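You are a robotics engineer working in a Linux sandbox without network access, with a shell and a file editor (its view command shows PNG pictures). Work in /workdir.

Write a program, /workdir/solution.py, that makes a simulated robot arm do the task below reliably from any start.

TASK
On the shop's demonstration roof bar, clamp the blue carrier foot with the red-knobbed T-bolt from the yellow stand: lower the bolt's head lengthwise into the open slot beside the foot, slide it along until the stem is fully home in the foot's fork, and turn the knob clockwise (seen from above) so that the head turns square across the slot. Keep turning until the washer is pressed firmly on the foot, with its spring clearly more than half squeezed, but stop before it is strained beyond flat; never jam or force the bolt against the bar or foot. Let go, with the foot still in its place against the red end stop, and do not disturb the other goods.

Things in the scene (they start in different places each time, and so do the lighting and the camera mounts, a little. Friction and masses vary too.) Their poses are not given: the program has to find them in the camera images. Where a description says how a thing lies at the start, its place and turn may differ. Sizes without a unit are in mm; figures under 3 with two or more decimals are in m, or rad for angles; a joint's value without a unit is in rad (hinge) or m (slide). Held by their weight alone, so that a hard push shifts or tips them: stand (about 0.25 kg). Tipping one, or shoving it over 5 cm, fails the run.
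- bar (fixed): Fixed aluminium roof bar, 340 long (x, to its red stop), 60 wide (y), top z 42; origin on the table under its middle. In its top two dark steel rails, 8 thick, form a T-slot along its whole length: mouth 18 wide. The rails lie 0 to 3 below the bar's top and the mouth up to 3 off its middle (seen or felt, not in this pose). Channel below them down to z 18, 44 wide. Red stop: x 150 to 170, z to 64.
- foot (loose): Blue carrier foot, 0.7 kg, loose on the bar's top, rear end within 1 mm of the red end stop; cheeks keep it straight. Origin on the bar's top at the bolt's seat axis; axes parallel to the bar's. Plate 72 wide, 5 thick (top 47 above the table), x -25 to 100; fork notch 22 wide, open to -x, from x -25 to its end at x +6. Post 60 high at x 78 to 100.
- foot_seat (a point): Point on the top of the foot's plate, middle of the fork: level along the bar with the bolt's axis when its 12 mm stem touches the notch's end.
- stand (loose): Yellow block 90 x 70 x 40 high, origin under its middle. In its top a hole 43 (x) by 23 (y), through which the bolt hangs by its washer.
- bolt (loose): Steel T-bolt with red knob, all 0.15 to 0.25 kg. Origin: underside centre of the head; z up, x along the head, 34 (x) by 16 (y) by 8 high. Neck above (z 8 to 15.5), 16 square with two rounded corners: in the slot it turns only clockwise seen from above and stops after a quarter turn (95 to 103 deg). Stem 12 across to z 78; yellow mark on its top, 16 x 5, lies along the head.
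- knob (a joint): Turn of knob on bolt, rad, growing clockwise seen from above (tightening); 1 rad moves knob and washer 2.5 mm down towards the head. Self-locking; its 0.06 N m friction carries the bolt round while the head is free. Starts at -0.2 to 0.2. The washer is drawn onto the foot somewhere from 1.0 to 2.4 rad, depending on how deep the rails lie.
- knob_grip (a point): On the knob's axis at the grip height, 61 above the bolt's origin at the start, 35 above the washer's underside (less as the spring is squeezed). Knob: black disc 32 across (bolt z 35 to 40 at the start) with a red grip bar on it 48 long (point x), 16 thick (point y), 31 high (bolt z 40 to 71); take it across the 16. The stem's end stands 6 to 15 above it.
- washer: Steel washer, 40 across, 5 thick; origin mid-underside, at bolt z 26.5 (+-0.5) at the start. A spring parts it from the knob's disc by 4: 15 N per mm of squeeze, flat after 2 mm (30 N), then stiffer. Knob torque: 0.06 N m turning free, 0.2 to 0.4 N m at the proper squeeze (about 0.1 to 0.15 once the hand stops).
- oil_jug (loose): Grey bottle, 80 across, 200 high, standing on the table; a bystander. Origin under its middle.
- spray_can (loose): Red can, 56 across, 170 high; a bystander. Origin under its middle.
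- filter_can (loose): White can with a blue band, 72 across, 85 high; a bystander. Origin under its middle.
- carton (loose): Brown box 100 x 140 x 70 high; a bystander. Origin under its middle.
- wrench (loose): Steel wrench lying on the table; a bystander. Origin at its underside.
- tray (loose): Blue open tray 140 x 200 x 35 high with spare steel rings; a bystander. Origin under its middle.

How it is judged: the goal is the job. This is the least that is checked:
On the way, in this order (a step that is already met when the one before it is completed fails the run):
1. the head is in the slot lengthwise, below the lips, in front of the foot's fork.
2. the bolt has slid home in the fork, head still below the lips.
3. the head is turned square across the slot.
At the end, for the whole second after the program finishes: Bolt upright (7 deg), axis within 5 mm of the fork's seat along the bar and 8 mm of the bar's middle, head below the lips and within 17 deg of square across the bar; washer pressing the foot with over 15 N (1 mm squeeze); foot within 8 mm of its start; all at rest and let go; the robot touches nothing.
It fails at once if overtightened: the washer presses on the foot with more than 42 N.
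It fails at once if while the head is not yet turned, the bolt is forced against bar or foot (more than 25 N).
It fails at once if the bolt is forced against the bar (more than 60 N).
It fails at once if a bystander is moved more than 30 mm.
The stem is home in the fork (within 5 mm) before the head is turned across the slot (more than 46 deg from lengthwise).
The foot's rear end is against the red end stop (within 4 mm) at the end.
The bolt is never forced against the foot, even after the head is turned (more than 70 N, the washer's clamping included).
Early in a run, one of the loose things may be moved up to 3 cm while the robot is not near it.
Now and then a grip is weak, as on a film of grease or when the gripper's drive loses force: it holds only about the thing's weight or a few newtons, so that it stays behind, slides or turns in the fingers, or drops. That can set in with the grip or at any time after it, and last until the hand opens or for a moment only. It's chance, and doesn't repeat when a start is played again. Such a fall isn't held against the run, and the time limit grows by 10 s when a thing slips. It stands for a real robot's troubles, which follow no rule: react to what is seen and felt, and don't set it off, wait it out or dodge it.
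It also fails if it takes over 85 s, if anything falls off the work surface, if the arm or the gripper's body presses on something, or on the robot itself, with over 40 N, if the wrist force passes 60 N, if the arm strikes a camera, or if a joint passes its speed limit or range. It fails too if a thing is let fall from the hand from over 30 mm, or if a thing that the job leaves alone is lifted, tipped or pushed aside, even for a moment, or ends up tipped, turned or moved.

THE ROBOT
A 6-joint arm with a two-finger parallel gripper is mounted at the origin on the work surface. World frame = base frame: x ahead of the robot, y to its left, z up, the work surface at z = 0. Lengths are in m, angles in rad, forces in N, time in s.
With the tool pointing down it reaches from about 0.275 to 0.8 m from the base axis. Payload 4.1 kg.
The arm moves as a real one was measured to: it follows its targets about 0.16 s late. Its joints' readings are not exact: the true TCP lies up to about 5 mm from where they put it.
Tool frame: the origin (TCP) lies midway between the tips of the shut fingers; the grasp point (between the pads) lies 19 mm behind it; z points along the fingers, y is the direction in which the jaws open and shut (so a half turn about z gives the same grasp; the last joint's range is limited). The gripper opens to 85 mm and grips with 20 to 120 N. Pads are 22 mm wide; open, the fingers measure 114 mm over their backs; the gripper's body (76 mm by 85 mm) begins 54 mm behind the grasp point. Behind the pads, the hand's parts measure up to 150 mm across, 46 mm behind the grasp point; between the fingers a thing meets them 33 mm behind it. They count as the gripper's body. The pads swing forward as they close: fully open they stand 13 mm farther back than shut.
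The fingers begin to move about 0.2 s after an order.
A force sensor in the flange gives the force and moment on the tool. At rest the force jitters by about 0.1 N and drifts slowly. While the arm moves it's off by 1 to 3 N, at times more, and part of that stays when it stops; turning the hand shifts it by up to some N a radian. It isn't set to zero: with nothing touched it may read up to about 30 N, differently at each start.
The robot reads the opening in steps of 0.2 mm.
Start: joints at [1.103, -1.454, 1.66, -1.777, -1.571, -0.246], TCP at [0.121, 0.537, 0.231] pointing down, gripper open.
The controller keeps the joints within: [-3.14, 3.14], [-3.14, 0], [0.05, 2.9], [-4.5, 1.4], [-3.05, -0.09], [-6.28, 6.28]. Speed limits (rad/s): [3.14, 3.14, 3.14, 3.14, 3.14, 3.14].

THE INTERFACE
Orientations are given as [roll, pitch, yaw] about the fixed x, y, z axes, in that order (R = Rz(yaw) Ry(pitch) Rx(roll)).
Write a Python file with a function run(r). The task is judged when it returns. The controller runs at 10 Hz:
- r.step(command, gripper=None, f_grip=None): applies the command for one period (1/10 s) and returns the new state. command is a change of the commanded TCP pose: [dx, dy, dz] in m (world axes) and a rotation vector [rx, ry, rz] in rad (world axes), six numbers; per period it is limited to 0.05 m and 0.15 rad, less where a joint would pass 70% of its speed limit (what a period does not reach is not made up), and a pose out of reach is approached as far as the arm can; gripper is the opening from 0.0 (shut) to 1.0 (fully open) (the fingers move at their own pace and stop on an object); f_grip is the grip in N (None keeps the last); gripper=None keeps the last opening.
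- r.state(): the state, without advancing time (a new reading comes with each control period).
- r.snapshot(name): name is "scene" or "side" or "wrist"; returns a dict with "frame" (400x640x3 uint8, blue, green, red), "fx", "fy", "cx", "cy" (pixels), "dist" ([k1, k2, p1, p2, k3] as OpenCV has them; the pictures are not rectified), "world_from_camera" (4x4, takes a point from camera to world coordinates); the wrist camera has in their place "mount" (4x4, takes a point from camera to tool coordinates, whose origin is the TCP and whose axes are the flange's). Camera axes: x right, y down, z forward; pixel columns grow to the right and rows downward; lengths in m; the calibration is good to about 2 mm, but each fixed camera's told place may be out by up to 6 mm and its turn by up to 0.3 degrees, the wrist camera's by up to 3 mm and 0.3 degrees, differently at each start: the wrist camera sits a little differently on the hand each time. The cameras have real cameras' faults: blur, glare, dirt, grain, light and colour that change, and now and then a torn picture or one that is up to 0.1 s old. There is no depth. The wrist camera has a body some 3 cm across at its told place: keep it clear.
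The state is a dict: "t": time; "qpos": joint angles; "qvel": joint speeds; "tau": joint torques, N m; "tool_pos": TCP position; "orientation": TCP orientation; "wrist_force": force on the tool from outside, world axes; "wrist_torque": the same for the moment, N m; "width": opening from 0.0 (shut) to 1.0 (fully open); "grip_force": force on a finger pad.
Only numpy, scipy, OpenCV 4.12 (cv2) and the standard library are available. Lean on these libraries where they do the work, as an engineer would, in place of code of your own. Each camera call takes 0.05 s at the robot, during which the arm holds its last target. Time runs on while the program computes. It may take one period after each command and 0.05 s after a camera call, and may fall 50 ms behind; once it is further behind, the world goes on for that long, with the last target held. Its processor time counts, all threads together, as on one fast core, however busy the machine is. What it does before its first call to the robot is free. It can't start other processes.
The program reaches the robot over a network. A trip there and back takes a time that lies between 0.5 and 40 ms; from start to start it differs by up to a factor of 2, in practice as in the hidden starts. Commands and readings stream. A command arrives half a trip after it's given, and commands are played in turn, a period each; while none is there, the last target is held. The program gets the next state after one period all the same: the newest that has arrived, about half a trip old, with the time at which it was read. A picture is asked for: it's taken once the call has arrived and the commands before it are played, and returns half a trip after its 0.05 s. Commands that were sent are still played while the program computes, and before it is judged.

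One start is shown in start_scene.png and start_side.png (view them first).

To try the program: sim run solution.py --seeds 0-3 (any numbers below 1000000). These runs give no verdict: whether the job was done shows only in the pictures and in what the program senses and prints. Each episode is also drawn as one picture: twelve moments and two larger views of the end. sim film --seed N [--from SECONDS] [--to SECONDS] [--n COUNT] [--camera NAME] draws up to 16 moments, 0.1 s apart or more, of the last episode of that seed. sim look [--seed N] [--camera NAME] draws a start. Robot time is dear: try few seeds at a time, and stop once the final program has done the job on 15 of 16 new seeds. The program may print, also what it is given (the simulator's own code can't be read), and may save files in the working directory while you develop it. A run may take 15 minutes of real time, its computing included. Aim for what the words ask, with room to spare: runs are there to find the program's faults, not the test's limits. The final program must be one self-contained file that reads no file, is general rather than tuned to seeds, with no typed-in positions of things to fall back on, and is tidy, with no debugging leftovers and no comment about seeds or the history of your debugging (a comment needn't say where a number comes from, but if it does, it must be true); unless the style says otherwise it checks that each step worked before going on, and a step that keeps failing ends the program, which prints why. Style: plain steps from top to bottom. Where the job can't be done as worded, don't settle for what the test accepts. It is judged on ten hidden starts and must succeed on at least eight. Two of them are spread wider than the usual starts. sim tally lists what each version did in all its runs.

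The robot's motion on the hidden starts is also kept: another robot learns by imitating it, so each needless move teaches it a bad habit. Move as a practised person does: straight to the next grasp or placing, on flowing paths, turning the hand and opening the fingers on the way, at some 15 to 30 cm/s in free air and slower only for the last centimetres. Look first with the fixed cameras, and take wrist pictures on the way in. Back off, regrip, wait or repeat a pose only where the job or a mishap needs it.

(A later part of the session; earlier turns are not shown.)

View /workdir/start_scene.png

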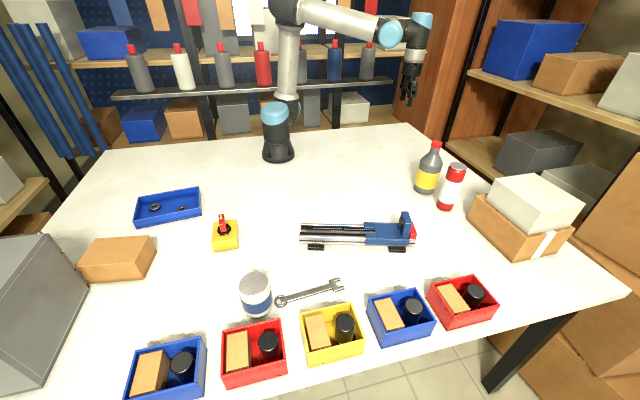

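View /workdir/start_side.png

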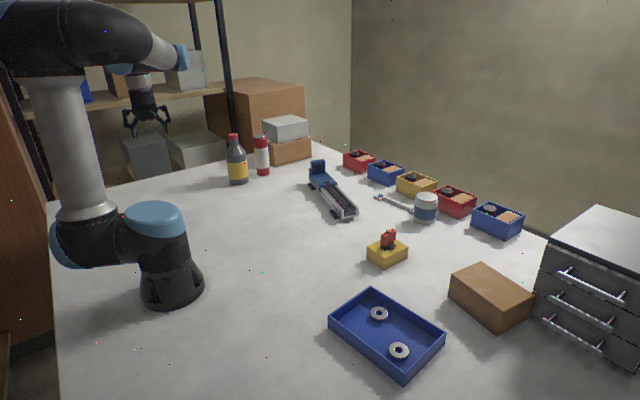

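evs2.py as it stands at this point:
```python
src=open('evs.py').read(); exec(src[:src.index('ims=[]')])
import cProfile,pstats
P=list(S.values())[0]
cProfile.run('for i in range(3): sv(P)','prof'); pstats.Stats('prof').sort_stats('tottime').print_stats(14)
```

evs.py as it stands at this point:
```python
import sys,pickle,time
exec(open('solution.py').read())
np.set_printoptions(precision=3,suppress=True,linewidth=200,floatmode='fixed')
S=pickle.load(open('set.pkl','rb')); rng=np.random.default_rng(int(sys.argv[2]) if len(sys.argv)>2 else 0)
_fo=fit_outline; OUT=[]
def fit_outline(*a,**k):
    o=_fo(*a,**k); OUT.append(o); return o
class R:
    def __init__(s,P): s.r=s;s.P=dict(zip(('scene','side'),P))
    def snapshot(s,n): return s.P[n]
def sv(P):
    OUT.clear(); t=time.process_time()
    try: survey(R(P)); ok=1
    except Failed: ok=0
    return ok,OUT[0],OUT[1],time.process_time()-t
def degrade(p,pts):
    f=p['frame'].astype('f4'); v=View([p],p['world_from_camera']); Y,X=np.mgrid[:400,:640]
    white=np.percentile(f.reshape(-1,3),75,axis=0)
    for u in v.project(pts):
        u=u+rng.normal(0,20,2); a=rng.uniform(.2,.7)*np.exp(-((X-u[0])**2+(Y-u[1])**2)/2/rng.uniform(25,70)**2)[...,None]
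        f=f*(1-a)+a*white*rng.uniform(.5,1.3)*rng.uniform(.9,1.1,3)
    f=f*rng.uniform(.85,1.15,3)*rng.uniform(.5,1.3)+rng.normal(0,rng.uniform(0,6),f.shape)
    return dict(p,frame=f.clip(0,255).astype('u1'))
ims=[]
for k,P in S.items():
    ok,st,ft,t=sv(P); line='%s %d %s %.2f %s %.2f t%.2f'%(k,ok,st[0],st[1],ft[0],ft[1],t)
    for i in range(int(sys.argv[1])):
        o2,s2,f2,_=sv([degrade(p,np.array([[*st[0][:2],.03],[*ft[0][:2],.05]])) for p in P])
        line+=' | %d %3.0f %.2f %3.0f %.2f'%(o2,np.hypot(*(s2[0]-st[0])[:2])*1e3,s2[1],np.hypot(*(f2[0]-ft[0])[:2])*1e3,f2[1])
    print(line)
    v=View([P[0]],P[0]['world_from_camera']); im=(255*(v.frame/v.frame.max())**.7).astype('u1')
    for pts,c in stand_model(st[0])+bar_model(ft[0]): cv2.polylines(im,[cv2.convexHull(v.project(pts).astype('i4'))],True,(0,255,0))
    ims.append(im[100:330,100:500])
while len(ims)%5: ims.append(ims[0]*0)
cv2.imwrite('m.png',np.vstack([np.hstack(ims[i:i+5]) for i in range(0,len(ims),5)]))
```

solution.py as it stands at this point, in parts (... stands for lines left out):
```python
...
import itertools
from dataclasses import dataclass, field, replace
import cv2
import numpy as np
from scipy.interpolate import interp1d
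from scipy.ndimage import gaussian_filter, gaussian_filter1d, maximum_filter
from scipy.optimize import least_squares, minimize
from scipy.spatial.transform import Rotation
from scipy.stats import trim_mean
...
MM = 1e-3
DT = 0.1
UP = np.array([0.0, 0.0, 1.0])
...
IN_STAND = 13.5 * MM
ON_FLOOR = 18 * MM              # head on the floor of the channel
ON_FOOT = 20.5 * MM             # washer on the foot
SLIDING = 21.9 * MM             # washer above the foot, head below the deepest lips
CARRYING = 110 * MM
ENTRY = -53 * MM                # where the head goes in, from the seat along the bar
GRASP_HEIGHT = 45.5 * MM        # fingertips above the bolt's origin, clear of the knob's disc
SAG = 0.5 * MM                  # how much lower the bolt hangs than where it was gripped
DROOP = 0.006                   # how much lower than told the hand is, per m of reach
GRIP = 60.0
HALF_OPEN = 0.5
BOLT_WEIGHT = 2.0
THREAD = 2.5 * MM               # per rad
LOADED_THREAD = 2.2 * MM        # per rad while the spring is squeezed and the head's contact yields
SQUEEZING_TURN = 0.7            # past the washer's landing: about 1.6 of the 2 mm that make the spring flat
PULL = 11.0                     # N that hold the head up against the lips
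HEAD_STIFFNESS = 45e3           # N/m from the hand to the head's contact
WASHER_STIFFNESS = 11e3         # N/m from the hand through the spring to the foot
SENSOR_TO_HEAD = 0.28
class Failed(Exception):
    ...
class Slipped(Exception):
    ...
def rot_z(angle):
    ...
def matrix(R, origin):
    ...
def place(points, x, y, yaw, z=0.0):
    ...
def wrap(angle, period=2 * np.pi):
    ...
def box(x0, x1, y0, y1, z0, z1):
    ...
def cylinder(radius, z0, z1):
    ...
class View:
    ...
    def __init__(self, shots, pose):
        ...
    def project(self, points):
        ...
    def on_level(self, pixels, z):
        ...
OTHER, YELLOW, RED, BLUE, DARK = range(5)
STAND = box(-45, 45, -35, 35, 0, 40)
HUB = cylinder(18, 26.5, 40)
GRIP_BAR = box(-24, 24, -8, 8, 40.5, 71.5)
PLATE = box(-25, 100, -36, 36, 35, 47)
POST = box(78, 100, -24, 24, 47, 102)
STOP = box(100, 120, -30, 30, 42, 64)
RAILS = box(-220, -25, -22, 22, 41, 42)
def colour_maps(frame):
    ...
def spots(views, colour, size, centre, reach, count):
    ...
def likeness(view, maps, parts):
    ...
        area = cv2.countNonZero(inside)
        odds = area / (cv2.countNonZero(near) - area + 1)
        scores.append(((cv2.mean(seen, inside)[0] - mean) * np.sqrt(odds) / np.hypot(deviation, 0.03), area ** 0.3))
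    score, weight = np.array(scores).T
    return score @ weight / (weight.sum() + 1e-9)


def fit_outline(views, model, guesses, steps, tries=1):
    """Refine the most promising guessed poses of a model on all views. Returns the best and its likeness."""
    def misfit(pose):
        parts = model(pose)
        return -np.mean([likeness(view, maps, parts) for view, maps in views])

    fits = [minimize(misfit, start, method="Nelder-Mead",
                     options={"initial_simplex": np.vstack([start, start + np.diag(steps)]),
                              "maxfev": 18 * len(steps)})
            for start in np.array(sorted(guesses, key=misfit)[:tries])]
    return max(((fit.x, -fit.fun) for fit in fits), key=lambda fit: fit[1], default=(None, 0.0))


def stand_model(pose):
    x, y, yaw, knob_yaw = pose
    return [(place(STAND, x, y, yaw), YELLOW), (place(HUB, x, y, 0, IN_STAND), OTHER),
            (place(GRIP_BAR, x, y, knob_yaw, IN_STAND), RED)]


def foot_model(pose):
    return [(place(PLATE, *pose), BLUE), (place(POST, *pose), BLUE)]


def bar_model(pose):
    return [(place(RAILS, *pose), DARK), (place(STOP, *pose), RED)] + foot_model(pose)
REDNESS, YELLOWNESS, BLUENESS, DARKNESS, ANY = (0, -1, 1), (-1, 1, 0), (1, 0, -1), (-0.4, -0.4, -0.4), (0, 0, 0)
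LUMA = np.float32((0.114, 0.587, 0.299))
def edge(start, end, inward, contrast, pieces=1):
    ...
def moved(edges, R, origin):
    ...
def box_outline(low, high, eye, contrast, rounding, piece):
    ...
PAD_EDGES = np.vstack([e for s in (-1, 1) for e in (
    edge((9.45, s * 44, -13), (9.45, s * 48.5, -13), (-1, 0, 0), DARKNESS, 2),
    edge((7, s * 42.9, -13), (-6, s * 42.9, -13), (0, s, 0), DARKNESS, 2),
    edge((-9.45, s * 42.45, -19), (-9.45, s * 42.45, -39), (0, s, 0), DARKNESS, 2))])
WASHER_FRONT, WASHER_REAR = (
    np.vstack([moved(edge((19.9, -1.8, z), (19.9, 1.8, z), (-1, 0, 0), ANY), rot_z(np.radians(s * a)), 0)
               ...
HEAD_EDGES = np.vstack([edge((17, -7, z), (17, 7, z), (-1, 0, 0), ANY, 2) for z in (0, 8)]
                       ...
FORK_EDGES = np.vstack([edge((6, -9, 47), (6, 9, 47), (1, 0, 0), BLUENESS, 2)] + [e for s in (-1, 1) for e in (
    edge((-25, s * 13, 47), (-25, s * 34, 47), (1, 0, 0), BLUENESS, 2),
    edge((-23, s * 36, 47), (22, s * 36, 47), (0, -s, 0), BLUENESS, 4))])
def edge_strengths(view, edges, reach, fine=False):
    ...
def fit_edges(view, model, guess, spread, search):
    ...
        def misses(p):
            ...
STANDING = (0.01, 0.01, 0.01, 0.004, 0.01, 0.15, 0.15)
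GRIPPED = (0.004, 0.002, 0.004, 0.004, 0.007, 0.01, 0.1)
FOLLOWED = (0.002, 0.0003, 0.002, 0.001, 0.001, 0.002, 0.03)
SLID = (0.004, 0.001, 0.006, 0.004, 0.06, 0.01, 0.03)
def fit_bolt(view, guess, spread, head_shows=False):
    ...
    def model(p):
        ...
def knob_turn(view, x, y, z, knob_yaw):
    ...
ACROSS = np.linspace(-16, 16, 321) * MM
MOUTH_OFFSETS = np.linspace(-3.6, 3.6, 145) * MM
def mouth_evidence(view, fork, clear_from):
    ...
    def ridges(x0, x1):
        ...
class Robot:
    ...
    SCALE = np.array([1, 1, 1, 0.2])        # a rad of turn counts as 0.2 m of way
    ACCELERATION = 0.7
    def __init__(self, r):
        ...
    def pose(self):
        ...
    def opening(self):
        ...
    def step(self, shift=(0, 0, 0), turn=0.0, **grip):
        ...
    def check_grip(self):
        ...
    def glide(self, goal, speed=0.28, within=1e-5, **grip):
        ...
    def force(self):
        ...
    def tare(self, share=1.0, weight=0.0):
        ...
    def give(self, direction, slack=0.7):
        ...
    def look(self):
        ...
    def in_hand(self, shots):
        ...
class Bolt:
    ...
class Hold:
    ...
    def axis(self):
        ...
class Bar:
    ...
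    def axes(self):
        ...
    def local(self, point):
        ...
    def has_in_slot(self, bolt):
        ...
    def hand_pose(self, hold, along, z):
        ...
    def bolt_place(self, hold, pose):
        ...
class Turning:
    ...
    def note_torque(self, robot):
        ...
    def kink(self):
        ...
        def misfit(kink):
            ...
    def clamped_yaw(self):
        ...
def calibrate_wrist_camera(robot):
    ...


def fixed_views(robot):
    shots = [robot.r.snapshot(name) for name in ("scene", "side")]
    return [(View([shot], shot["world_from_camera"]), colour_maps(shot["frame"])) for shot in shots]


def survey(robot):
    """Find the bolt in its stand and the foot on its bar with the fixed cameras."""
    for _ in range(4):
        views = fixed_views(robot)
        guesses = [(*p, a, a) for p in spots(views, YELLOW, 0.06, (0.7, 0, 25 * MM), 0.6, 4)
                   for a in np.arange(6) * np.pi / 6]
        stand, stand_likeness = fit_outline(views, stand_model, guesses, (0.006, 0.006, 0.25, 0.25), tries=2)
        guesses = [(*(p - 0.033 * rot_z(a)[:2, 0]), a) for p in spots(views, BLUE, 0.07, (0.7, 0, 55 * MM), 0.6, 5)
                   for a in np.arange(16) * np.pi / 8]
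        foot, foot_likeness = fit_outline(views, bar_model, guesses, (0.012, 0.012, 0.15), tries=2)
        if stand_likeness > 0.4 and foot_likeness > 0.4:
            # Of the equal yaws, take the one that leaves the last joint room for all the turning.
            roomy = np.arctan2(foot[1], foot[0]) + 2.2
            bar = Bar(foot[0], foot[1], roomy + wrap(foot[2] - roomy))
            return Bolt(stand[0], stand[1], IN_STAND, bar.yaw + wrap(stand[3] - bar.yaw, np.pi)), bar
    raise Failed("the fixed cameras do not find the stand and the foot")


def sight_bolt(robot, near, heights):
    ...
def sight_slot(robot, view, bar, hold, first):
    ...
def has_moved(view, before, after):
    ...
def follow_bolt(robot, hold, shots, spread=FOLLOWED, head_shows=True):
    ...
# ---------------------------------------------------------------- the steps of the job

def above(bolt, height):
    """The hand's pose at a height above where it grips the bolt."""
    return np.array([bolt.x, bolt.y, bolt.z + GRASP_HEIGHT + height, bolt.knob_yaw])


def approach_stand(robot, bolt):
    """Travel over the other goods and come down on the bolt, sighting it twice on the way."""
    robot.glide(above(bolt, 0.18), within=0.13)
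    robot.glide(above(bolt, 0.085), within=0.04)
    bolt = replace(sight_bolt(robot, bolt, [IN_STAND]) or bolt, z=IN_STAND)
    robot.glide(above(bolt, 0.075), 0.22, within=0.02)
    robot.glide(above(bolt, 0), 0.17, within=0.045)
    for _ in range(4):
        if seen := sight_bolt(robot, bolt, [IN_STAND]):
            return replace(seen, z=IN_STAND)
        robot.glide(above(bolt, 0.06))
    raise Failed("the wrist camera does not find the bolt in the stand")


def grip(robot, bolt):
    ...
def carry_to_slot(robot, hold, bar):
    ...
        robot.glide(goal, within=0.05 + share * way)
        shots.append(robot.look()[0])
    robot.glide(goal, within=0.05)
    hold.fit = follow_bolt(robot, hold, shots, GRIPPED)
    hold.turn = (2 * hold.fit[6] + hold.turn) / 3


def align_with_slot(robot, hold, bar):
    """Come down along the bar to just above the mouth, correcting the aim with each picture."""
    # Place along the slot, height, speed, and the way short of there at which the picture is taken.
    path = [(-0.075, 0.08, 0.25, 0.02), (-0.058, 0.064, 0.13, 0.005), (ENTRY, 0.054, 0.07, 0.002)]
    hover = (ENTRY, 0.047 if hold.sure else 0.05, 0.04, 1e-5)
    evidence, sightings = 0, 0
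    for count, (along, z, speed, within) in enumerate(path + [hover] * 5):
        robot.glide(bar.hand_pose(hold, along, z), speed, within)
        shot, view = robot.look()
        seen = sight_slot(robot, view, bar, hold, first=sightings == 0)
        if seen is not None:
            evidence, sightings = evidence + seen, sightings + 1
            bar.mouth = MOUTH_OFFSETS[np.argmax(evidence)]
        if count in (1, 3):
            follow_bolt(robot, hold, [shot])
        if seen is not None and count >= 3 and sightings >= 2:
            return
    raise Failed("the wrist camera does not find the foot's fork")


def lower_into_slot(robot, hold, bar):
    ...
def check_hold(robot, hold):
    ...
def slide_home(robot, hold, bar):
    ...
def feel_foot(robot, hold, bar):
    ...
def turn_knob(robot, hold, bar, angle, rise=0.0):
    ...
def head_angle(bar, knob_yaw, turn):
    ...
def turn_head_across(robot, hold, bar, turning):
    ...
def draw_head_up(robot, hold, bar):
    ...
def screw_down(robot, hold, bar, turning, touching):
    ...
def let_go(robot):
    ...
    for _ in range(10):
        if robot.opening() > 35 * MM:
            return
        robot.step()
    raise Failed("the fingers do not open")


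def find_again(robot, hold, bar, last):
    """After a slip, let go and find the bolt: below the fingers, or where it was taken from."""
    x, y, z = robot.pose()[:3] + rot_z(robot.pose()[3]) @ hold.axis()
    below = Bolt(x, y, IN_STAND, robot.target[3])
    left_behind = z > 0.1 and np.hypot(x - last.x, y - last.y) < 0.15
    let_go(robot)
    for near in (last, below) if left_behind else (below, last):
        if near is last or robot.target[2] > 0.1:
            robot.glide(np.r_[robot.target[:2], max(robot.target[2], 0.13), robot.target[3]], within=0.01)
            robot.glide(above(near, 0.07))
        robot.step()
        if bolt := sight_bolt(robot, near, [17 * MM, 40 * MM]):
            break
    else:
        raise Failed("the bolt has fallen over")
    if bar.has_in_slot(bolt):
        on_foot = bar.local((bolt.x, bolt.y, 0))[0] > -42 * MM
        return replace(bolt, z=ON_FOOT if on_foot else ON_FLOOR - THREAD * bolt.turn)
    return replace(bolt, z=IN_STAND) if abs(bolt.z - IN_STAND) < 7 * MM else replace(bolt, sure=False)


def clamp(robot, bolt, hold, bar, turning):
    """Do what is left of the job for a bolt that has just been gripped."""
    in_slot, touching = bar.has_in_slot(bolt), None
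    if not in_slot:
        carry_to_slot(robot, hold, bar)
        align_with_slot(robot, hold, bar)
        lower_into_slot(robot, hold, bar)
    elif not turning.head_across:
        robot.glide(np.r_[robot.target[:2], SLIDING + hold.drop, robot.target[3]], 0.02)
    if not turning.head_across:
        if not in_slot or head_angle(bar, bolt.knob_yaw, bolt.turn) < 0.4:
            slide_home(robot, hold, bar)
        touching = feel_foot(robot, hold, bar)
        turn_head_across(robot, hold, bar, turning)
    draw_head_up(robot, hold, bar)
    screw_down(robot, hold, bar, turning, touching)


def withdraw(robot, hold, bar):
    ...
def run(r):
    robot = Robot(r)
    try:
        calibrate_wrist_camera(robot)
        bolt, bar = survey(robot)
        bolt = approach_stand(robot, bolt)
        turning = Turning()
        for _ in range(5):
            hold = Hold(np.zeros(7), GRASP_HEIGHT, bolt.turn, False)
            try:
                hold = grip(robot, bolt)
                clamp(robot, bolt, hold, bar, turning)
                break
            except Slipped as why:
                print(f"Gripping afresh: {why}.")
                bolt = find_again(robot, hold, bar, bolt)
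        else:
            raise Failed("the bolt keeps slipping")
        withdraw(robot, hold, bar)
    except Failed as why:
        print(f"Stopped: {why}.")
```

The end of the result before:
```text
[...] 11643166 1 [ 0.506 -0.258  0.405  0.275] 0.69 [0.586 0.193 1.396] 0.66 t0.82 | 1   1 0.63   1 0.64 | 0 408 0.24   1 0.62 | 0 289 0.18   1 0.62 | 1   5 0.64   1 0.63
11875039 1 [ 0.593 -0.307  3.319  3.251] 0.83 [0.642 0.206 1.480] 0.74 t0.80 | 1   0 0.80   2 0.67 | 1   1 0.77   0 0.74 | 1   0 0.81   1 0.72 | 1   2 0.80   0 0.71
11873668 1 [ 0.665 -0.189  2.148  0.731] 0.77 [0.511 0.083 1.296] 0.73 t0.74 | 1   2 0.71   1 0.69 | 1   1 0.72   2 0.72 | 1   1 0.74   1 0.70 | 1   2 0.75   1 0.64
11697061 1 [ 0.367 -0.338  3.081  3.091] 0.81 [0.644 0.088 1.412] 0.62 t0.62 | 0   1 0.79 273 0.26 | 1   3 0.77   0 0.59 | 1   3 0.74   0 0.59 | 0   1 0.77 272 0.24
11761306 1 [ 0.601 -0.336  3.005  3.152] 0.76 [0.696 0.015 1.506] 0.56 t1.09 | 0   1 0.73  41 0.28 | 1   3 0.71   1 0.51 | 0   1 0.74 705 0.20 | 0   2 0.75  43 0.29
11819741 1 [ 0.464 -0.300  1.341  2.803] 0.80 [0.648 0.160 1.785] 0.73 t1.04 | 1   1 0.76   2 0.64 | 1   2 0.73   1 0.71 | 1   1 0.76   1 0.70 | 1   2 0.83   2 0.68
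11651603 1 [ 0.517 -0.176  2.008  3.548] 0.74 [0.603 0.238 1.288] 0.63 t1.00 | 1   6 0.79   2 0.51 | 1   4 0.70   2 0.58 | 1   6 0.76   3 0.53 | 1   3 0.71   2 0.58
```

```bash
cd /workdir && python3 - <<'E'
s=open('solution.py').read()
def rep(a,b):
    global s
    assert s.count(a)==1,(s.count(a),a); s=s.replace(a,b)
a=s.index("def fit_outline"); b=s.index("def stand_model")
s=s[:a]+'''def fit_outline(views, model, guesses, steps, enough=0.0):
    """Refine a model's most promising guessed poses until one is alike enough. Returns the best and its likeness."""
    def misfit(pose):
        parts = model(pose)
        return -np.mean([likeness(view, maps, parts) for view, maps in views])

    best, most = guesses[0], 0.0
    for start in np.array(sorted(guesses, key=misfit)[:7]):
        fit = minimize(misfit, start, method="Nelder-Mead", options={
            "initial_simplex": np.vstack([start, start + np.diag(steps)]), "maxfev": 18 * len(steps)})
        if -fit.fun > most:
            best, most = fit.x, -fit.fun
        if most >= enough:
            break
    return best, most


'''+s[b:]
rep("0.6, 4)","0.6, 7)")
rep("0.25, 0.25), tries=2)","0.25, 0.25), enough=0.55)")
rep("0.15), tries=2)","0.15), enough=0.5)")
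rep("np.arange(16) * np.pi / 8","np.arange(22) * np.pi / 11")
open('solution.py','w').write(s)
E
python3 evs.py 4 1
```

```text
11825082 1 [ 0.610 -0.197  0.514  0.591] 0.80 [0.541 0.160 1.328] 0.74 t0.71 | 1   0 0.78   0 0.71 | 1   0 0.78   2 0.68 | 1   0 0.75   0 0.59 | 1   0 0.76   1 0.68
11648624 1 [ 0.576 -0.285  0.550  0.356] 0.77 [0.499 0.164 1.493] 0.59 t0.82 | 1   5 0.73   1 0.51 | 1   2 0.74   2 0.48 | 1   0 0.65   1 0.49 | 1   4 0.66   1 0.57
11695315 1 [ 0.580 -0.161  2.223  0.741] 0.76 [0.686 0.071 1.688] 0.78 t0.82 | 1   2 0.71   1 0.72 | 1   1 0.76   2 0.75 | 1   1 0.70   1 0.72 | 1   4 0.72   0 0.63
11574489 1 [ 0.493 -0.156  0.280  0.378] 0.80 [0.570 0.260 1.399] 0.70 t0.75 | 1   3 0.75   0 0.68 | 1   2 0.68   1 0.61 | 1   1 0.75   1 0.69 | 1   1 0.68   1 0.60
11793034 1 [ 0.553 -0.158  2.924  2.921] 0.82 [0.635 0.149 1.306] 0.67 t0.84 | 1   1 0.81   3 0.61 | 1   0 0.80   0 0.63 | 1   1 0.80   1 0.64 | 1   1 0.77   1 0.63
11659933 1 [ 0.624 -0.220  0.983  2.722] 0.77 [0.576 0.102 1.280] 0.73 t0.89 | 1   2 0.81   1 0.71 | 1   0 0.78   1 0.71 | 1   1 0.76   1 0.69 | 1   3 0.72   1 0.72
11965065 1 [ 0.540 -0.142  3.036  3.024] 0.81 [0.570 0.182 1.751] 0.66 t0.95 | 1   0 0.75   1 0.60 | 1   8 0.55   1 0.60 | 1   2 0.65   0 0.64 | 1   0 0.79   0 0.65
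11579364 1 [ 0.480 -0.127  0.172  0.214] 0.80 [0.682 0.064 1.402] 0.72 t0.95 | 1   0 0.73   1 0.68 | 1   2 0.74  24 0.40 | 1   0 0.77   0 0.68 | 1   3 0.77   1 0.68
11631999 1 [ 0.523 -0.252  1.187  2.776] 0.78 [0.598 0.070 1.258] 0.69 t0.56 | 1   2 0.81   1 0.66 | 1   2 0.77   0 0.67 | 1   4 0.76   1 0.68 | 1   2 0.78   1 0.67
11663568 1 [ 0.600 -0.254  3.327  0.518] 0.77 [0.649 0.154 1.369] 0.76 t1.06 | 1   5 0.73   1 0.72 | 1   6 0.77   1 0.70 | 1   5 0.80   1 0.73 | 1   4 0.75   1 0.74
11707454 1 [ 0.524 -0.250  0.231  0.207] 0.83 [0.567 0.258 1.603] 0.76 t0.75 | 1   0 0.80   0 0.64 | 1   1 0.68   1 0.67 | 1   1 0.57   1 0.71 | 1   0 0.80   1 0.73
11817320 1 [ 0.540 -0.263  1.713  3.215] 0.76 [0.487 0.168 1.495] 0.71 t0.57 | 1   1 0.74   1 0.58 | 1   2 0.75   1 0.70 | 1   3 0.80   3 0.69 | 1   1 0.70   1 0.69
11756072 1 [ 0.459 -0.284  2.244  2.252] 0.84 [0.603 0.202 1.341] 0.70 t0.79 | 1   0 0.77   2 0.62 | 1   1 0.73   2 0.67 | 1   0 0.77   1 0.65 | 1   3 0.75   0 0.67
11753613 1 [ 0.586 -0.282  3.114  3.338] 0.85 [0.555 0.041 1.421] 0.72 t0.52 | 0 811 0.30   1 0.68 | 1   2 0.76   0 0.65 | 1   1 0.70   1 0.69 | 1   0 0.76   0 0.69
11919520 1 [ 0.558 -0.137  0.607  0.681] 0.80 [0.605 0.182 1.530] 0.71 t1.00 | 1   1 0.64   1 0.65 | 1   1 0.78   1 0.60 | 1   0 0.78   1 0.66 | 1   3 0.76   0 0.68
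11643166 1 [ 0.506 -0.258  0.405  0.275] 0.69 [0.587 0.194 1.402] 0.66 t0.84 | 1   1 0.63   0 0.64 | 1   4 0.56   0 0.62 | 1   1 0.61   1 0.62 | 1   5 0.64   1 0.63
11875039 1 [ 0.593 -0.307  3.319  3.251] 0.83 [0.642 0.206 1.480] 0.74 t0.57 | 1   0 0.80   1 0.67 | 1   1 0.77   1 0.74 | 1   0 0.81   0 0.72 | 1   2 0.80   1 0.71
11873668 1 [ 0.667 -0.188  2.123  0.818] 0.76 [0.511 0.084 1.300] 0.73 t0.87 | 1   2 0.71   1 0.68 | 1   3 0.72   3 0.70 | 1   3 0.74   3 0.69 | 1   4 0.69   3 0.65
11697061 1 [ 0.367 -0.338  3.081  3.091] 0.81 [0.644 0.088 1.399] 0.62 t0.35 | 1   1 0.79   1 0.58 | 1   3 0.77   1 0.59 | 1   3 0.69   1 0.59 | 1   6 0.74   3 0.58
11761306 1 [ 0.599 -0.338  2.923  2.076] 0.66 [0.696 0.017 1.503] 0.56 t0.79 | 1   2 0.73   3 0.47 | 1   2 0.73   1 0.51 | 0   1 0.74 446 0.24 | 1   3 0.64   2 0.53
11819741 1 [ 0.464 -0.300  1.341  2.803] 0.80 [0.645 0.162 1.789] 0.73 t0.85 | 1   0 0.69   0 0.64 | 1   2 0.73   1 0.72 | 1   1 0.76   3 0.70 | 1   2 0.83   1 0.69
11651603 1 [ 0.517 -0.175  3.431  2.867] 0.72 [0.603 0.238 1.292] 0.63 t0.71 | 1   5 0.79   1 0.52 | 1   2 0.70   2 0.58 | 1   5 0.76   0 0.52 | 1   1 0.80   1 0.58
```

```bash
cd /workdir && python3 - <<'E'
s=open('solution.py').read()
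def rep(a,b):
    global s
    assert s.count(a)==1,(s.count(a),a); s=s.replace(a,b)
a=s.index("def stand_model"); b=s.index("def foot_model")
s=s[:a]+'''def stand_model(pose):
    return [(place(STAND, *pose), YELLOW), (place(HUB, *pose, IN_STAND), OTHER),
            (place(GRIP_BAR, *pose, IN_STAND), RED)]


'''+s[b:]
a=s.index("        guesses = [(*p, a, a) for p"); b=s.index("        guesses = [(*(p - 0.033")
s=s[:a]+'''        guesses = [(*p, a) for p in spots(views, YELLOW, 0.06, (0.7, 0, 25 * MM), 0.6, 8) for a in (0, 1, 2)]
        stand, _ = fit_outline(views, stand_model, guesses, (0.006, 0.006, 0.25), enough=0.5)
        guesses = [stand + (0, 0, a) for a in np.arange(8) * np.pi / 8]
        stand, stand_likeness = fit_outline(views, stand_model, guesses, (0.002, 0.002, 0.15))
'''+s[b:]
rep("wrap(stand[3] - bar.yaw, np.pi)","wrap(stand[2] - bar.yaw, np.pi)")
open('solution.py','w').write(s)
E
cat > evs2.py <<'E'
src=open('evs.py').read().replace('OUT[0],OUT[1]','OUT[1],OUT[2]'); exec(src[:src.index('ims=[]')])
import glob
for f in sorted(glob.glob('old/ev_*')+glob.glob('data/ev_*')):
    k=f.split('_')[1]; ev=pickle.load(open(f,'rb'))
    b=[e[4][0] for e in ev if e[0]=='out' and e[1]=='fit_bolt' and e[2]=='approach_stand']
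    if not b: continue
    ok,st,ft,t=sv(S[k]); print(k,ok,(st[0][:2]-b[-1][:2])*1e3,'yaw err %.2f'%wrap(st[0][2]-b[-1][5],np.pi),'%.2f %.2f'%(st[1],t))
E
python3 evs2.py 0; sed -i 's/OUT\[0\],OUT\[1\]/OUT[1],OUT[2]/' evs.py; python3 evs.py 3 2 | cut -c1-200
```

```text
11753613 1 [-1.677 -3.001] yaw err -0.03 0.83 0.86
11756072 1 [3.089 6.243] yaw err -0.13 0.84 0.93
11756072 1 [3.075 6.243] yaw err -0.13 0.84 1.04
11875039 1 [3.909 3.398] yaw err 0.17 0.83 0.95
11919520 1 [-3.294  0.773] yaw err -0.08 0.81 0.89
11919520 1 [-3.250  0.755] yaw err -0.08 0.81 0.93
11574489 1 [-6.315  1.789] yaw err -0.11 0.80 0.83
11579364 1 [-1.431 -2.569] yaw err -0.05 0.80 0.92
11579364 1 [-1.447 -2.489] yaw err -0.06 0.80 1.12
11651603 1 [-2.916 -1.483] yaw err -0.03 0.84 0.96
11663568 1 [0.510 3.641] yaw err -0.08 0.81 0.51
11697061 1 [-8.574  4.727] yaw err 0.09 0.81 0.56
11697061 1 [-3.105  3.428] yaw err 0.08 0.81 0.56
11761306 1 [-0.113  0.598] yaw err -0.03 0.76 0.50
11819741 1 [-3.411  1.692] yaw err 0.08 0.85 0.50
11873668 1 [-6.102 -2.023] yaw err -0.10 0.83 0.45
11875039 1 [3.911 3.369] yaw err 0.17 0.83 0.49
11965065 1 [ 1.892 -1.867] yaw err 0.20 0.81 0.54
11825082 1 [ 0.609 -0.197  0.560] 0.81 [0.541 0.160 1.328] 0.74 t0.54 | 1   1 0.78   0 0.69 | 1   2 0.72   1 0.69 | 1   3 0.66   1 0.67
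11648624 1 [ 0.575 -0.287  0.376] 0.79 [0.499 0.164 1.493] 0.59 t0.90 | 1   1 0.73   1 0.56 | 1   1 0.78   1 0.56 | 1   1 0.72   3 0.55
11695315 1 [ 0.579 -0.161  0.761] 0.83 [0.686 0.071 1.688] 0.78 t0.92 | 1   1 0.78   2 0.73 | 1   1 0.80   1 0.75 | 1   0 0.78   0 0.64
11574489 1 [ 0.490 -0.157  0.362] 0.80 [0.570 0.260 1.399] 0.70 t0.67 | 1   0 0.79   1 0.65 | 1   0 0.75   1 0.63 | 1   0 0.74   1 0.63
11793034 1 [ 0.553 -0.158  2.914] 0.82 [0.635 0.149 1.306] 0.67 t0.50 | 1   1 0.78   1 0.64 | 1   1 0.77   1 0.63 | 1   1 0.80   0 0.63
11659933 1 [ 0.625 -0.220  2.652] 0.81 [0.576 0.102 1.280] 0.73 t0.49 | 1   1 0.79   2 0.70 | 1   1 0.78   1 0.69 | 1   1 0.74   1 0.69
11965065 1 [ 0.539 -0.142  3.011] 0.81 [0.570 0.182 1.751] 0.66 t0.60 | 1   1 0.76   1 0.62 | 1   2 0.67   0 0.60 | 1   1 0.73   1 0.60
11579364 1 [ 0.478 -0.128  0.194] 0.80 [0.682 0.064 1.402] 0.72 t0.90 | 1   1 0.78   0 0.70 | 1   1 0.66   0 0.61 | 1   0 0.79   0 0.71
11631999 1 [ 0.523 -0.254  2.701] 0.82 [0.598 0.070 1.258] 0.69 t1.09 | 1   1 0.80   1 0.67 | 1   1 0.77   1 0.57 | 1   1 0.80   2 0.68
11663568 1 [ 0.598 -0.259  3.412] 0.81 [0.649 0.154 1.369] 0.76 t0.99 | 1   2 0.77   1 0.72 | 1   1 0.77   1 0.73 | 1   2 0.81   1 0.75
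11707454 1 [ 0.524 -0.250  0.224] 0.83 [0.567 0.258 1.603] 0.76 t1.02 | 1   1 0.81   1 0.73 | 1   1 0.80   1 0.66 | 1   0 0.83   1 0.73
11817320 1 [ 0.542 -0.263  3.170] 0.84 [0.487 0.168 1.495] 0.71 t0.84 | 1   1 0.77   0 0.67 | 1   1 0.75   1 0.67 | 1   0 0.81   2 0.64
11756072 1 [ 0.458 -0.284  2.312] 0.84 [0.603 0.202 1.341] 0.70 t1.17 | 1   0 0.82   0 0.68 | 1   0 0.78   1 0.67 | 1   1 0.78   1 0.63
11753613 1 [ 0.586 -0.281  3.239] 0.83 [0.555 0.041 1.421] 0.72 t1.07 | 1   1 0.81   0 0.69 | 1   1 0.76   1 0.64 | 1   0 0.82   1 0.70
11919520 1 [ 0.556 -0.138  0.609] 0.81 [0.605 0.182 1.530] 0.71 t0.90 | 1   2 0.71   0 0.65 | 1   0 0.76   0 0.65 | 1   1 0.76   1 0.63
11643166 1 [ 0.509 -0.257  0.360] 0.69 [0.587 0.194 1.402] 0.66 t0.67 | 1   0 0.64   1 0.63 | 1   1 0.62   1 0.64 | 1   1 0.62   1 0.64
11875039 1 [ 0.592 -0.307  3.273] 0.83 [0.642 0.206 1.480] 0.74 t0.79 | 1   2 0.81   1 0.68 | 1   2 0.78   1 0.69 | 1   2 0.79   1 0.72
11873668 1 [ 0.664 -0.190  0.783] 0.83 [0.511 0.084 1.300] 0.73 t0.87 | 1   1 0.80   2 0.70 | 1   2 0.78   3 0.69 | 1   0 0.82   0 0.69
11697061 1 [ 0.365 -0.338  3.081] 0.81 [0.644 0.088 1.399] 0.62 t0.83 | 1   1 0.79   0 0.60 | 1   1 0.78   0 0.54 | 1   1 0.74   3 0.58
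11761306 1 [ 0.601 -0.336  3.050] 0.76 [0.696 0.017 1.503] 0.56 t0.98 | 0   0 0.73 703 0.21 | 1   2 0.70   0 0.55 | 0   2 0.74 443 0.25
11819741 1 [ 0.463 -0.300  2.785] 0.85 [0.645 0.162 1.789] 0.73 t0.80 | 1   0 0.82   3 0.72 | 1   0 0.77   3 0.70 | 1   1 0.76   1 0.67
11651603 1 [ 0.520 -0.175  3.502] 0.84 [0.603 0.238 1.292] 0.63 t0.87 | 1   1 0.76   3 0.55 | 1   1 0.81   1 0.55 | 1   0 0.83   1 0.58
```

```bash
cd /workdir && cat > evs3.py <<'E'
src=open('evs.py').read(); exec(src[:src.index('ims=[]')])
P=S['11761306']; ok,st,ft,t=sv(P)
views=fixed_views(R(P)); print([likeness(*v,bar_model(ft[0])) for v in views])
print(spots(views,BLUE,0.07,(0.7,0,55*MM),0.6,9))
for i in range(6):
    Q=[degrade(p,np.array([[*st[0][:2],.03],[*ft[0][:2],.05]])) for p in P]; views=fixed_views(R(Q))
    sp=spots(views,BLUE,0.07,(0.7,0,55*MM),0.6,12); loc=(sp-ft[0][:2])@rot_z(ft[0][2])[:2,:2]; j=np.argmin(np.hypot(*(loc-(0.03,0)).T)); print(j,loc[j],sv(Q)[2])
views=fixed_views(R(P))
cv2.imwrite('m.png',np.vstack([np.hstack([v.frame for v,m in views]),np.hstack([cv2.cvtColor(((m[BLUE]+.05)*560).astype('u1'),cv2.COLOR_GRAY2BGR) for v,m in views])]))
E
python3 evs3.py 0
```

View /workdir/m.png

```text
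[np.float64(0.7863494372749285), np.float64(0.3426456529044006)]
[[ 0.702  0.044]
 [ 0.324 -0.474]
 [ 0.338 -0.390]
 [ 0.450 -0.348]
 [ 0.100  0.352]
 [ 0.422 -0.474]
 [ 0.814 -0.208]
 [ 0.240 -0.516]
 [ 0.450  0.590]]
0 [ 0.042 -0.017] (array([0.696, 0.016, 1.501]), np.float64(0.5376416727251356))
2 [ 0.028 -0.004] (array([0.695, 0.017, 1.528]), np.float64(0.5215865514837474))
1 [ 0.028 -0.018] (array([0.697, 0.017, 1.508]), np.float64(0.5545026391751123))
3 [ 0.028 -0.004] (array([0.694, 0.016, 1.527]), np.float64(0.4954634890765094))
2 [ 0.028 -0.004] (array([0.695, 0.017, 1.507]), np.float64(0.5413739186082793))
5 [ 0.028 -0.018] (array([ 0.469, -0.362,  3.331]), np.float64(0.2483654876159594))
```

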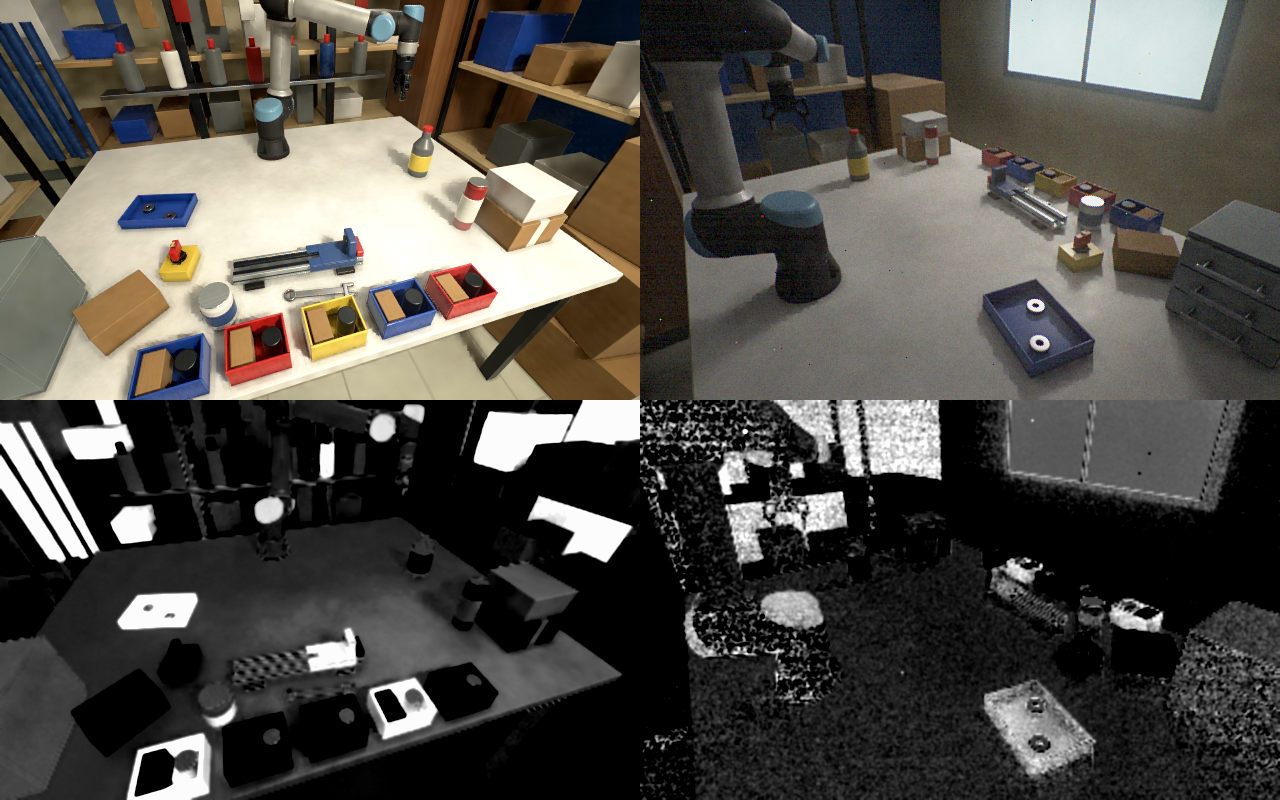

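```bash
cd /workdir && python3 - <<'E'
s=open('solution.py').read()
def rep(a,b):
    global s
    assert s.count(a)==1,(s.count(a),a); s=s.replace(a,b)
a=s.index("def survey"); b=s.index("            # Of the equal yaws")
s=s[:a]+'''def survey(robot):
    """Find the bolt in its stand and the foot on its bar with the fixed cameras, searching wider if need be."""
    for count in (5, 10, 15, 15):
        views = fixed_views(robot)
        guesses = [(*p, a) for p in spots(views, YELLOW, 0.06, (*WORKSPACE, 25 * MM), 0.6, count) for a in (0, 1, 2)]
        stand, _ = fit_outline(views, stand_model, guesses, (0.006, 0.006, 0.25), enough=0.5)
        guesses = [stand + (0, 0, a) for a in np.arange(8) * np.pi / 8]
        stand, stand_likeness = fit_outline(views, stand_model, guesses, (0.002, 0.002, 0.15))
        guesses = [(*(p - 0.033 * rot_z(a)[:2, 0]), a) for p in spots(views, BLUE, 0.07, (*WORKSPACE, 55 * MM), 0.6, count)
                   for a in np.arange(22) * np.pi / 11]
        foot, foot_likeness = fit_outline(views, bar_model, guesses, (0.012, 0.012, 0.15), enough=0.5)
        if stand_likeness > 0.4 and foot_likeness > 0.37:
'''+s[b:]
s=s.replace("(*WORKSPACE, 25 * MM), 0.6,","(0.7, 0, 0.025), 0.6,").replace("(*WORKSPACE, 55 * MM), 0.6,","(0.7, 0, 0.055), 0.6,")
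open('solution.py','w').write(s)
E
cat > evw.py <<'E'
exec(open('dbg2.py').read())
src=open('evs.py').read(); rng=np.random.default_rng(0)
_fo=fit_outline; OUT=[]
def fit_outline(*a,**k):
    o=_fo(*a,**k); OUT.append(o); return o
def deg(p,u):
    f=p['frame'].astype('f4'); Y,X=np.mgrid[:400,:640]; white=np.percentile(f.reshape(-1,3),75,axis=0)
    u=u+rng.normal(0,40,2); a=rng.uniform(.3,.7)*np.exp(-((X-u[0])**2+(Y-u[1])**2)/2/rng.uniform(40,120)**2)[...,None]
    f=f*(1-a)+a*white*rng.uniform(.5,1.3)*rng.uniform(.9,1.1,3)
    f=f*rng.uniform(.85,1.15,3)*rng.uniform(.5,1.3)+rng.normal(0,rng.uniform(0,6),f.shape)
    return dict(p,frame=f.clip(0,255).astype('u1'))
for f in sorted(glob.glob('old/ev_*')+glob.glob('data/ev_*')):
    ev=load(f); log,pics=load(f.replace('ev_','run_')); seen={}
    for e in ev:
        if e[0]=='out' and e[1]=='fit_bolt' and e[2] in('approach_stand','withdraw','find_again') and e[4][1]>seen.get(e[3],(0,0,0))[2]: seen[e[3]]=(e[2],*e[4])
    for k,(ph,fit,ag) in seen.items():
        line='%s %d %s %.2f'%(f[-16:-4],k,ph[:6],ag)
        for d in range(3):
            rb=robot_at(pics,k)
            if d: rb.r.P=deg(pics[k],rb.look()[1].project(fit[:3]+(0,0,.06))[0])
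            OUT.clear(); t=time.process_time()
            b=sight_bolt(rb,Bolt(*(fit[:2]+rng.uniform(-.025,.025,2)),0,fit[5]+rng.uniform(-.4,.4)),[IN_STAND if ph[0]=='a' else ON_FOOT])
            line+=' | like %.2f '%OUT[0][1]+('NONE' if b is None else '%4.1f %5.2f %5.2f'%(np.hypot(b.x-fit[0],b.y-fit[1])*1e3,b.knob_yaw-fit[5],b.turn-fit[6]))
        print(line,'t%.2f'%(time.process_time()-t))
    E=[e for e in ev if e[0]=='out' and e[1]=='fit_edges' and e[2]=='align_with_slot' and len(e[4][0])==4]
    if E:
        k=E[0][3]; tr=E[-1][4][0]; line='   foot'
        for d in range(3):
            rb=robot_at(pics,k)
            if d: rb.r.P=deg(pics[k],rb.look()[1].project(np.r_[tr[:2],.047])[0])
            bar=Bar(*(tr[:3]+rng.uniform(-1,1,3)*(.012,.012,.05))); OUT.clear()
            r=sight_slot(rb,rb.look()[1],bar,Hold(np.zeros(7),.046,0,True),True)
            line+=' | like %.2f %s %s'%(OUT[0][1],'NONE' if r is None else '',((bar.x,bar.y,bar.yaw)-tr[:3])*1e3)
        print(line)
E
python3 evw.py
```

```text
11753613_349 3 approa 0.91 | like 0.68  0.0 -0.00  0.00 | like 0.34 NONE | like 0.37 NONE t0.10
11753613_349 4 approa 0.88 | like 0.69  0.0  0.00  0.00 | like 0.35 NONE | like 0.63  0.3  0.00  0.02 t0.15
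11753613_349 14 find_a 0.76 | like 0.49  1.5  0.03 -0.03 | like 0.41 NONE | like 0.41 15.8  0.29 -0.10 t0.12
11753613_349 19 find_a 0.76 | like 0.51 NONE | like 0.47 27.2  0.01 -1.59 | like 0.49 24.4  0.04 -1.44 t0.18
11753613_349 21 withdr 0.88 | like 0.52 11.0 -0.01  0.23 | like 0.51 12.2 -0.00 -0.24 | like 0.48 13.1 -0.00  0.22 t0.16
   foot | like 0.55 NONE [10.79  4.20 12.21] | like 0.54 NONE [-10.30  11.95 -48.88] | like 0.58  [-0.69  0.37  9.07]
11756072_338 3 approa 0.88 | like 0.66  0.0  0.00 -0.00 | like 0.63  0.9  0.00  0.03 | like 0.68  0.1 -0.00 -0.01 t0.17
11756072_338 4 approa 0.94 | like 0.34 NONE | like 0.31 NONE | like 0.33 NONE t0.11
11756072_338 16 find_a 0.91 | like 0.47  6.8 -0.01  0.09 | like 0.40 NONE | like 0.34 NONE t0.12
11756072_338 18 withdr 0.85 | like 0.51 10.0  0.02  0.26 | like 0.48 11.2  0.01 -0.20 | like 0.47 NONE t0.13
   foot | like 0.60  [ 0.77  0.52 -4.33] | like 0.50  [ 0.76  0.44 -6.83] | like 0.51  [ 0.81  0.63 -7.04]
11756072_385 3 approa 0.85 | like 0.65  0.0  0.00 -0.00 | like 0.65  0.0  0.00 -0.00 | like 0.40 NONE t0.10
11756072_385 4 approa 0.94 | like 0.34 NONE | like 0.52  0.1  0.00  0.01 | like 0.30 NONE t0.09
11756072_385 16 find_a 0.97 | like 0.46  6.9 -0.01  0.08 | like 0.43 24.9  0.03 -0.11 | like 0.47  6.7 -0.01  0.08 t0.15
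11756072_385 18 find_a 0.85 | like 0.38 NONE | like 0.40 24.0  0.08 -0.18 | like 0.44 NONE t0.14
11756072_385 20 find_a 1.00 | like 0.45  0.6  0.01 -0.01 | like 0.45 28.7  0.03  0.32 | like 0.59  0.6  0.00 -0.02 t0.15
11756072_385 22 find_a 0.82 | like 0.49 NONE | like 0.46 14.6  0.01  0.07 | like 0.49  1.1  0.00  0.01 t0.21
11756072_385 24 withdr 0.76 | like 0.51 16.5  0.01 -0.09 | like 0.50 14.5 -0.00 -0.42 | like 0.46 20.0 -0.01 -0.36 t0.14
   foot | like 0.60  [ 0.80  0.45 -6.12] | like 0.54  [ 0.85  0.60 -2.81] | like 0.56  [ 0.92  0.54 -6.21]
11875039_336 3 approa 0.82 | like 0.64  0.1  0.00 -0.07 | like 0.38 NONE | like 0.58  0.4 -0.00  0.00 t0.14
11875039_336 4 approa 1.00 | like 0.42 NONE | like 0.34 NONE | like 0.32 NONE t0.09
11875039_336 6 find_a 0.97 | like 0.61  0.0  0.00 -0.00 | like 0.31 NONE | like 0.33 NONE t0.12
11875039_336 18 withdr 0.71 | like 0.44  1.3  0.07 -0.07 | like 0.46  3.9  0.01  2.90 | like 0.40 NONE t0.07
   foot | like 0.63  [-0.08  0.20  7.35] | like 0.58  [0.39 0.30 9.73] | like 0.59  [0.00 0.28 3.93]
11919520_316 3 approa 0.88 | like 0.66  0.0 -0.00  0.00 | like 0.59  0.2 -0.00  0.02 | like 0.44 NONE t0.16
11919520_316 4 approa 0.94 | like 0.37 NONE | like 0.44 NONE | like 0.30 NONE t0.13
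11919520_316 16 find_a 1.00 | like 0.40 NONE | like 0.59  0.0 -0.00  0.00 | like 0.45 28.7 -0.03  0.05 t0.16
11919520_316 18 withdr 0.85 | like 0.49  0.0 -0.00  0.00 | like 0.49 21.7  0.00 -0.01 | like 0.47 22.1 -0.00  0.04 t0.24
   foot | like 0.53  [ 0.75  0.72 22.51] | like 0.44  [ 0.82  0.91 13.70] | like 0.47  [ 0.87  0.73 19.94]
11919520_361 3 approa 0.88 | like 0.68  0.0 -0.00  0.00 | like 0.37 NONE | like 0.69  0.4  0.00 -0.02 t0.13
11919520_361 4 approa 0.97 | like 0.37 NONE | like 0.38 NONE | like 0.45 29.5  0.05  0.09 t0.16
11919520_361 16 find_a 0.94 | like 0.64  0.0 -0.00 -0.01 | like 0.49 NONE | like 0.41 NONE t0.22
11919520_361 18 find_a 0.88 | like 0.51 NONE | like 0.39 NONE | like 0.34 NONE t0.08
11919520_361 20 withdr 0.79 | like 0.52 NONE | like 0.40 18.4  0.01 -1.84 | like 0.46 20.7  0.03  0.15 t0.19
   foot | like 0.29  [0.82 1.91 7.75] | like 0.40  [-0.33  1.42  5.48] | like 0.50  [  0.08   1.11 -20.16]
11574489_291 3 approa 0.91 | like 0.64  0.4 -0.00  0.04 | like 0.70  0.2 -0.01  0.05 | like 0.60  0.4 -0.01  0.02 t0.16
11574489_291 4 approa 0.97 | like 0.36 NONE | like 0.36 NONE | like 0.43  0.0 -0.00  0.03 t0.14
11574489_291 15 withdr 0.97 | like 0.69  0.4  0.00 -0.00 | like 0.46 17.9 -0.01  0.08 | like 0.48 16.9 -0.01 -0.03 t0.15
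   foot | like 0.52 NONE [  1.78 -11.81  44.42] | like 0.40 NONE [-11.94   1.18 -31.64] | like 0.46 NONE [  8.75  -2.95 -22.85]
11579364_162 3 approa 0.93 | like 0.56  1.0  0.02 -0.03 | like 0.30 NONE | like 0.38 NONE t0.07
11579364_162 4 approa 0.96 | like 0.43  6.1  0.00  0.07 | like 0.36 NONE | like 0.40  3.4 -0.04  0.05 t0.20
11579364_162 15 withdr 0.75 | like 0.52 17.3  0.07 -0.91 | like 0.39 NONE | like 0.28 NONE t0.08
   foot | like 0.50 NONE [-0.57 -5.96 27.71] | like 0.44 NONE [  3.36  -2.02 -22.60] | like 0.50 NONE [-2.39  3.98 39.31]
11579364_295 3 approa 0.91 | like 0.42  7.3 -0.15  0.06 | like 0.38 NONE | like 0.36 NONE t0.07
11579364_295 4 approa 0.97 | like 0.62  0.1 -0.00  0.02 | like 0.40  5.0 -0.02  0.01 | like 0.34 NONE t0.08
11579364_295 15 withdr 0.91 | like 0.50 13.2 -0.00  0.48 | like 0.29 NONE | like 0.46 24.4  0.00 -0.19 t0.21
   foot | like 0.65 NONE [-3.71 11.51 43.84] | like 0.48  [ 0.39 -0.84 -7.82] | like 0.59 NONE [ 3.82  4.44 46.58]
11651603_299 3 approa 0.97 | like 0.50  5.4 -0.93  0.88 | like 0.42  5.8 -0.49  0.46 | like 0.45  0.4 -0.00  0.01 t0.20
11651603_299 4 approa 0.94 | like 0.58  0.0  0.00 -0.00 | like 0.37 NONE | like 0.54  0.2 -0.01  0.06 t0.13
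11651603_299 15 withdr 0.88 | like 0.48 24.3 -0.00 -0.17 | like 0.48 22.6  0.01 -0.17 | like 0.48 21.4  0.00  0.35 t0.13
   foot | like 0.52 NONE [ 0.10  1.90 -0.33] | like 0.49 NONE [ 0.72 -7.63 25.73] | like 0.48 NONE [ -3.92 -11.03  26.98]
11663568_175 3 approa 0.86 | like 0.47  4.1 -0.66  0.65 | like 0.43  5.6 -0.46  0.36 | like 0.57  0.9 -0.00 -0.01 t0.14
11663568_175 4 approa 0.82 | like 0.33 NONE | like 0.36 NONE | like 0.43 NONE t0.16
11663568_175 15 withdr 0.79 | like 0.65 11.8 -0.05 -0.01 | like 0.61 12.0 -0.05 -0.06 | like 0.27 NONE t0.10
   foot | like 0.53 NONE [ -6.72  11.21 -20.03] | like 0.50 NONE [ 0.43 -9.06 47.35] | like 0.43 NONE [-9.90  5.44 45.50]
11697061_199 3 approa 0.75 | like 0.46  0.3 -0.93  0.80 | like 0.58  0.6  0.02  0.03 | like 0.35 NONE t0.07
11697061_199 4 approa 0.82 | like 0.61  5.6  0.00 -0.03 | like 0.37 NONE | like 0.41 20.1  0.01 -0.50 t0.11
11697061_199 14 find_a 0.82 | like 0.33 NONE | like 0.47  1.2 -0.02  0.01 | like 0.38 NONE t0.08
11697061_199 19 withdr 0.61 | like 0.33 NONE | like 0.50 NONE | like 0.49 10.9  0.01 -1.29 t0.15
   foot | like 0.53 NONE [ 0.53  4.31 41.08] | like 0.53 NONE [ -1.69   2.46 -15.93] | like 0.50 NONE [ -3.34  -8.51 -29.61]
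11697061_306 3 approa 0.88 | like 0.45  6.9 -0.20 -0.04 | like 0.48  2.2 -0.94  0.26 | like 0.60  0.7  0.00 -0.05 t0.15
11697061_306 4 approa 0.91 | like 0.37 NONE | like 0.41  2.8 -0.00  0.00 | like 0.38 NONE t0.11
11697061_306 15 withdr 0.76 | like 0.49 17.2 -0.00  0.05 | like 0.33 NONE | like 0.47 22.9 -0.03 -0.04 t0.23
   foot | like 0.54  [0.95 0.34 1.85] | like 0.46  [ 0.28  0.42 -0.15] | like 0.59  [0.96 0.31 0.87]
11761306_328 3 approa 0.82 | like 0.71  0.0  0.00 -0.00 | like 0.64  0.4 -0.01  0.00 | like 0.64  0.2  0.01 -0.02 t0.20
11761306_328 4 approa 0.94 | like 0.33 NONE | like 0.36 NONE | like 0.38 NONE t0.10
11761306_328 16 find_a 0.82 | like 0.64  0.4  0.00  0.02 | like 0.48 12.8  0.00 -0.03 | like 0.55  0.5  0.00  0.02 t0.19
11761306_328 18 withdr 0.82 | like 0.49 19.3 -0.03 -0.49 | like 0.48 21.1 -0.01 -2.25 | like 0.48  0.3 -0.00 -0.04 t0.10
   foot | like 0.51  [0.04 0.29 9.21] | like 0.49  [-0.06  0.25 -6.65] | like 0.26 NONE [ 10.13   6.34 -27.66]
11819741_310 3 approa 0.97 | like 0.39 NONE | like 0.65  0.2  0.00 -0.03 | like 0.38 NONE t0.12
11819741_310 4 approa 0.94 | like 0.36 NONE | like 0.27 NONE | like 0.35 NONE t0.09
11819741_310 15 withdr 0.76 | like 0.62  0.0 -0.00  0.00 | like 0.40 NONE | like 0.48  2.0 -0.00  0.16 t0.17
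   foot | like 0.67 NONE [-7.26  6.61 -6.83] | like 0.50 NONE [  1.46  11.78 -13.32] | like 0.60  [  2.18  -1.67 -10.35]
11873668_295 3 approa 0.88 | like 0.44  5.0 -1.24  0.31 | like 0.38 NONE | like 0.61  0.2 -0.00  0.00 t0.12
11873668_295 4 approa 0.91 | like 0.37 NONE | like 0.35 NONE | like 0.31 NONE t0.09
11873668_295 15 withdr 0.79 | like 0.62  0.0 -0.00  0.00 | like 0.52  0.3 -0.00 -0.05 | like 0.45  0.4  0.01 -0.07 t0.19
   foot | like 0.57  [-1.09  0.45 16.05] | like 0.51 NONE [ 5.16 11.82 12.77] | like 0.50  [-0.91  0.34 17.59]
11875039_386 3 approa 0.82 | like 0.46  6.1 -0.79 -0.27 | like 0.39 NONE | like 0.42  1.9 -0.95 -0.07 t0.11
11875039_386 4 approa 1.00 | like 0.41  2.2 -0.01 -0.76 | like 0.36 NONE | like 0.31 NONE t0.06
11875039_386 6 find_a 0.71 | like 0.65 15.3 -0.13  0.33 | like 0.42 15.5 -0.16  0.27 | like 0.59 15.3 -0.13  0.33 t0.14
11875039_386 7 find_a 0.94 | like 0.37 NONE | like 0.35 NONE | like 0.37 NONE t0.08
11875039_386 17 find_a 0.97 | like 0.44  0.1  0.00 -0.01 | like 0.57  0.1  0.00  0.00 | like 0.44 19.8  0.02  0.03 t0.19
11875039_386 22 withdr 0.82 | like 0.49 13.7 -0.00 -0.64 | like 0.35 NONE | like 0.48 15.4  0.02  2.52 t0.13
   foot | like 0.68 NONE [-1.49 11.58 35.94] | like 0.63  [0.09 0.79 9.44] | like 0.59 NONE [ 9.21 11.45 26.47]
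11965065_297 3 approa 0.82 | like 0.74  0.1 -0.00 -0.00 | like 0.74  0.6  0.00 -0.02 | like 0.72  0.4  0.00  0.01 t0.15
11965065_297 4 approa 0.94 | like 0.63  0.1 -0.00  0.00 | like 0.37 NONE | like 0.32 NONE t0.13
11965065_297 15 withdr 0.94 | like 0.50 10.6  0.00 -0.09 | like 0.47 15.0 -0.02 -0.15 | like 0.50 13.2  0.00  0.04 t0.15
   foot | like 0.64  [-0.15  0.00  7.91] | like 0.60  [-0.15 -0.03  8.10] | like 0.61  [-0.14 -0.02  8.10]
```

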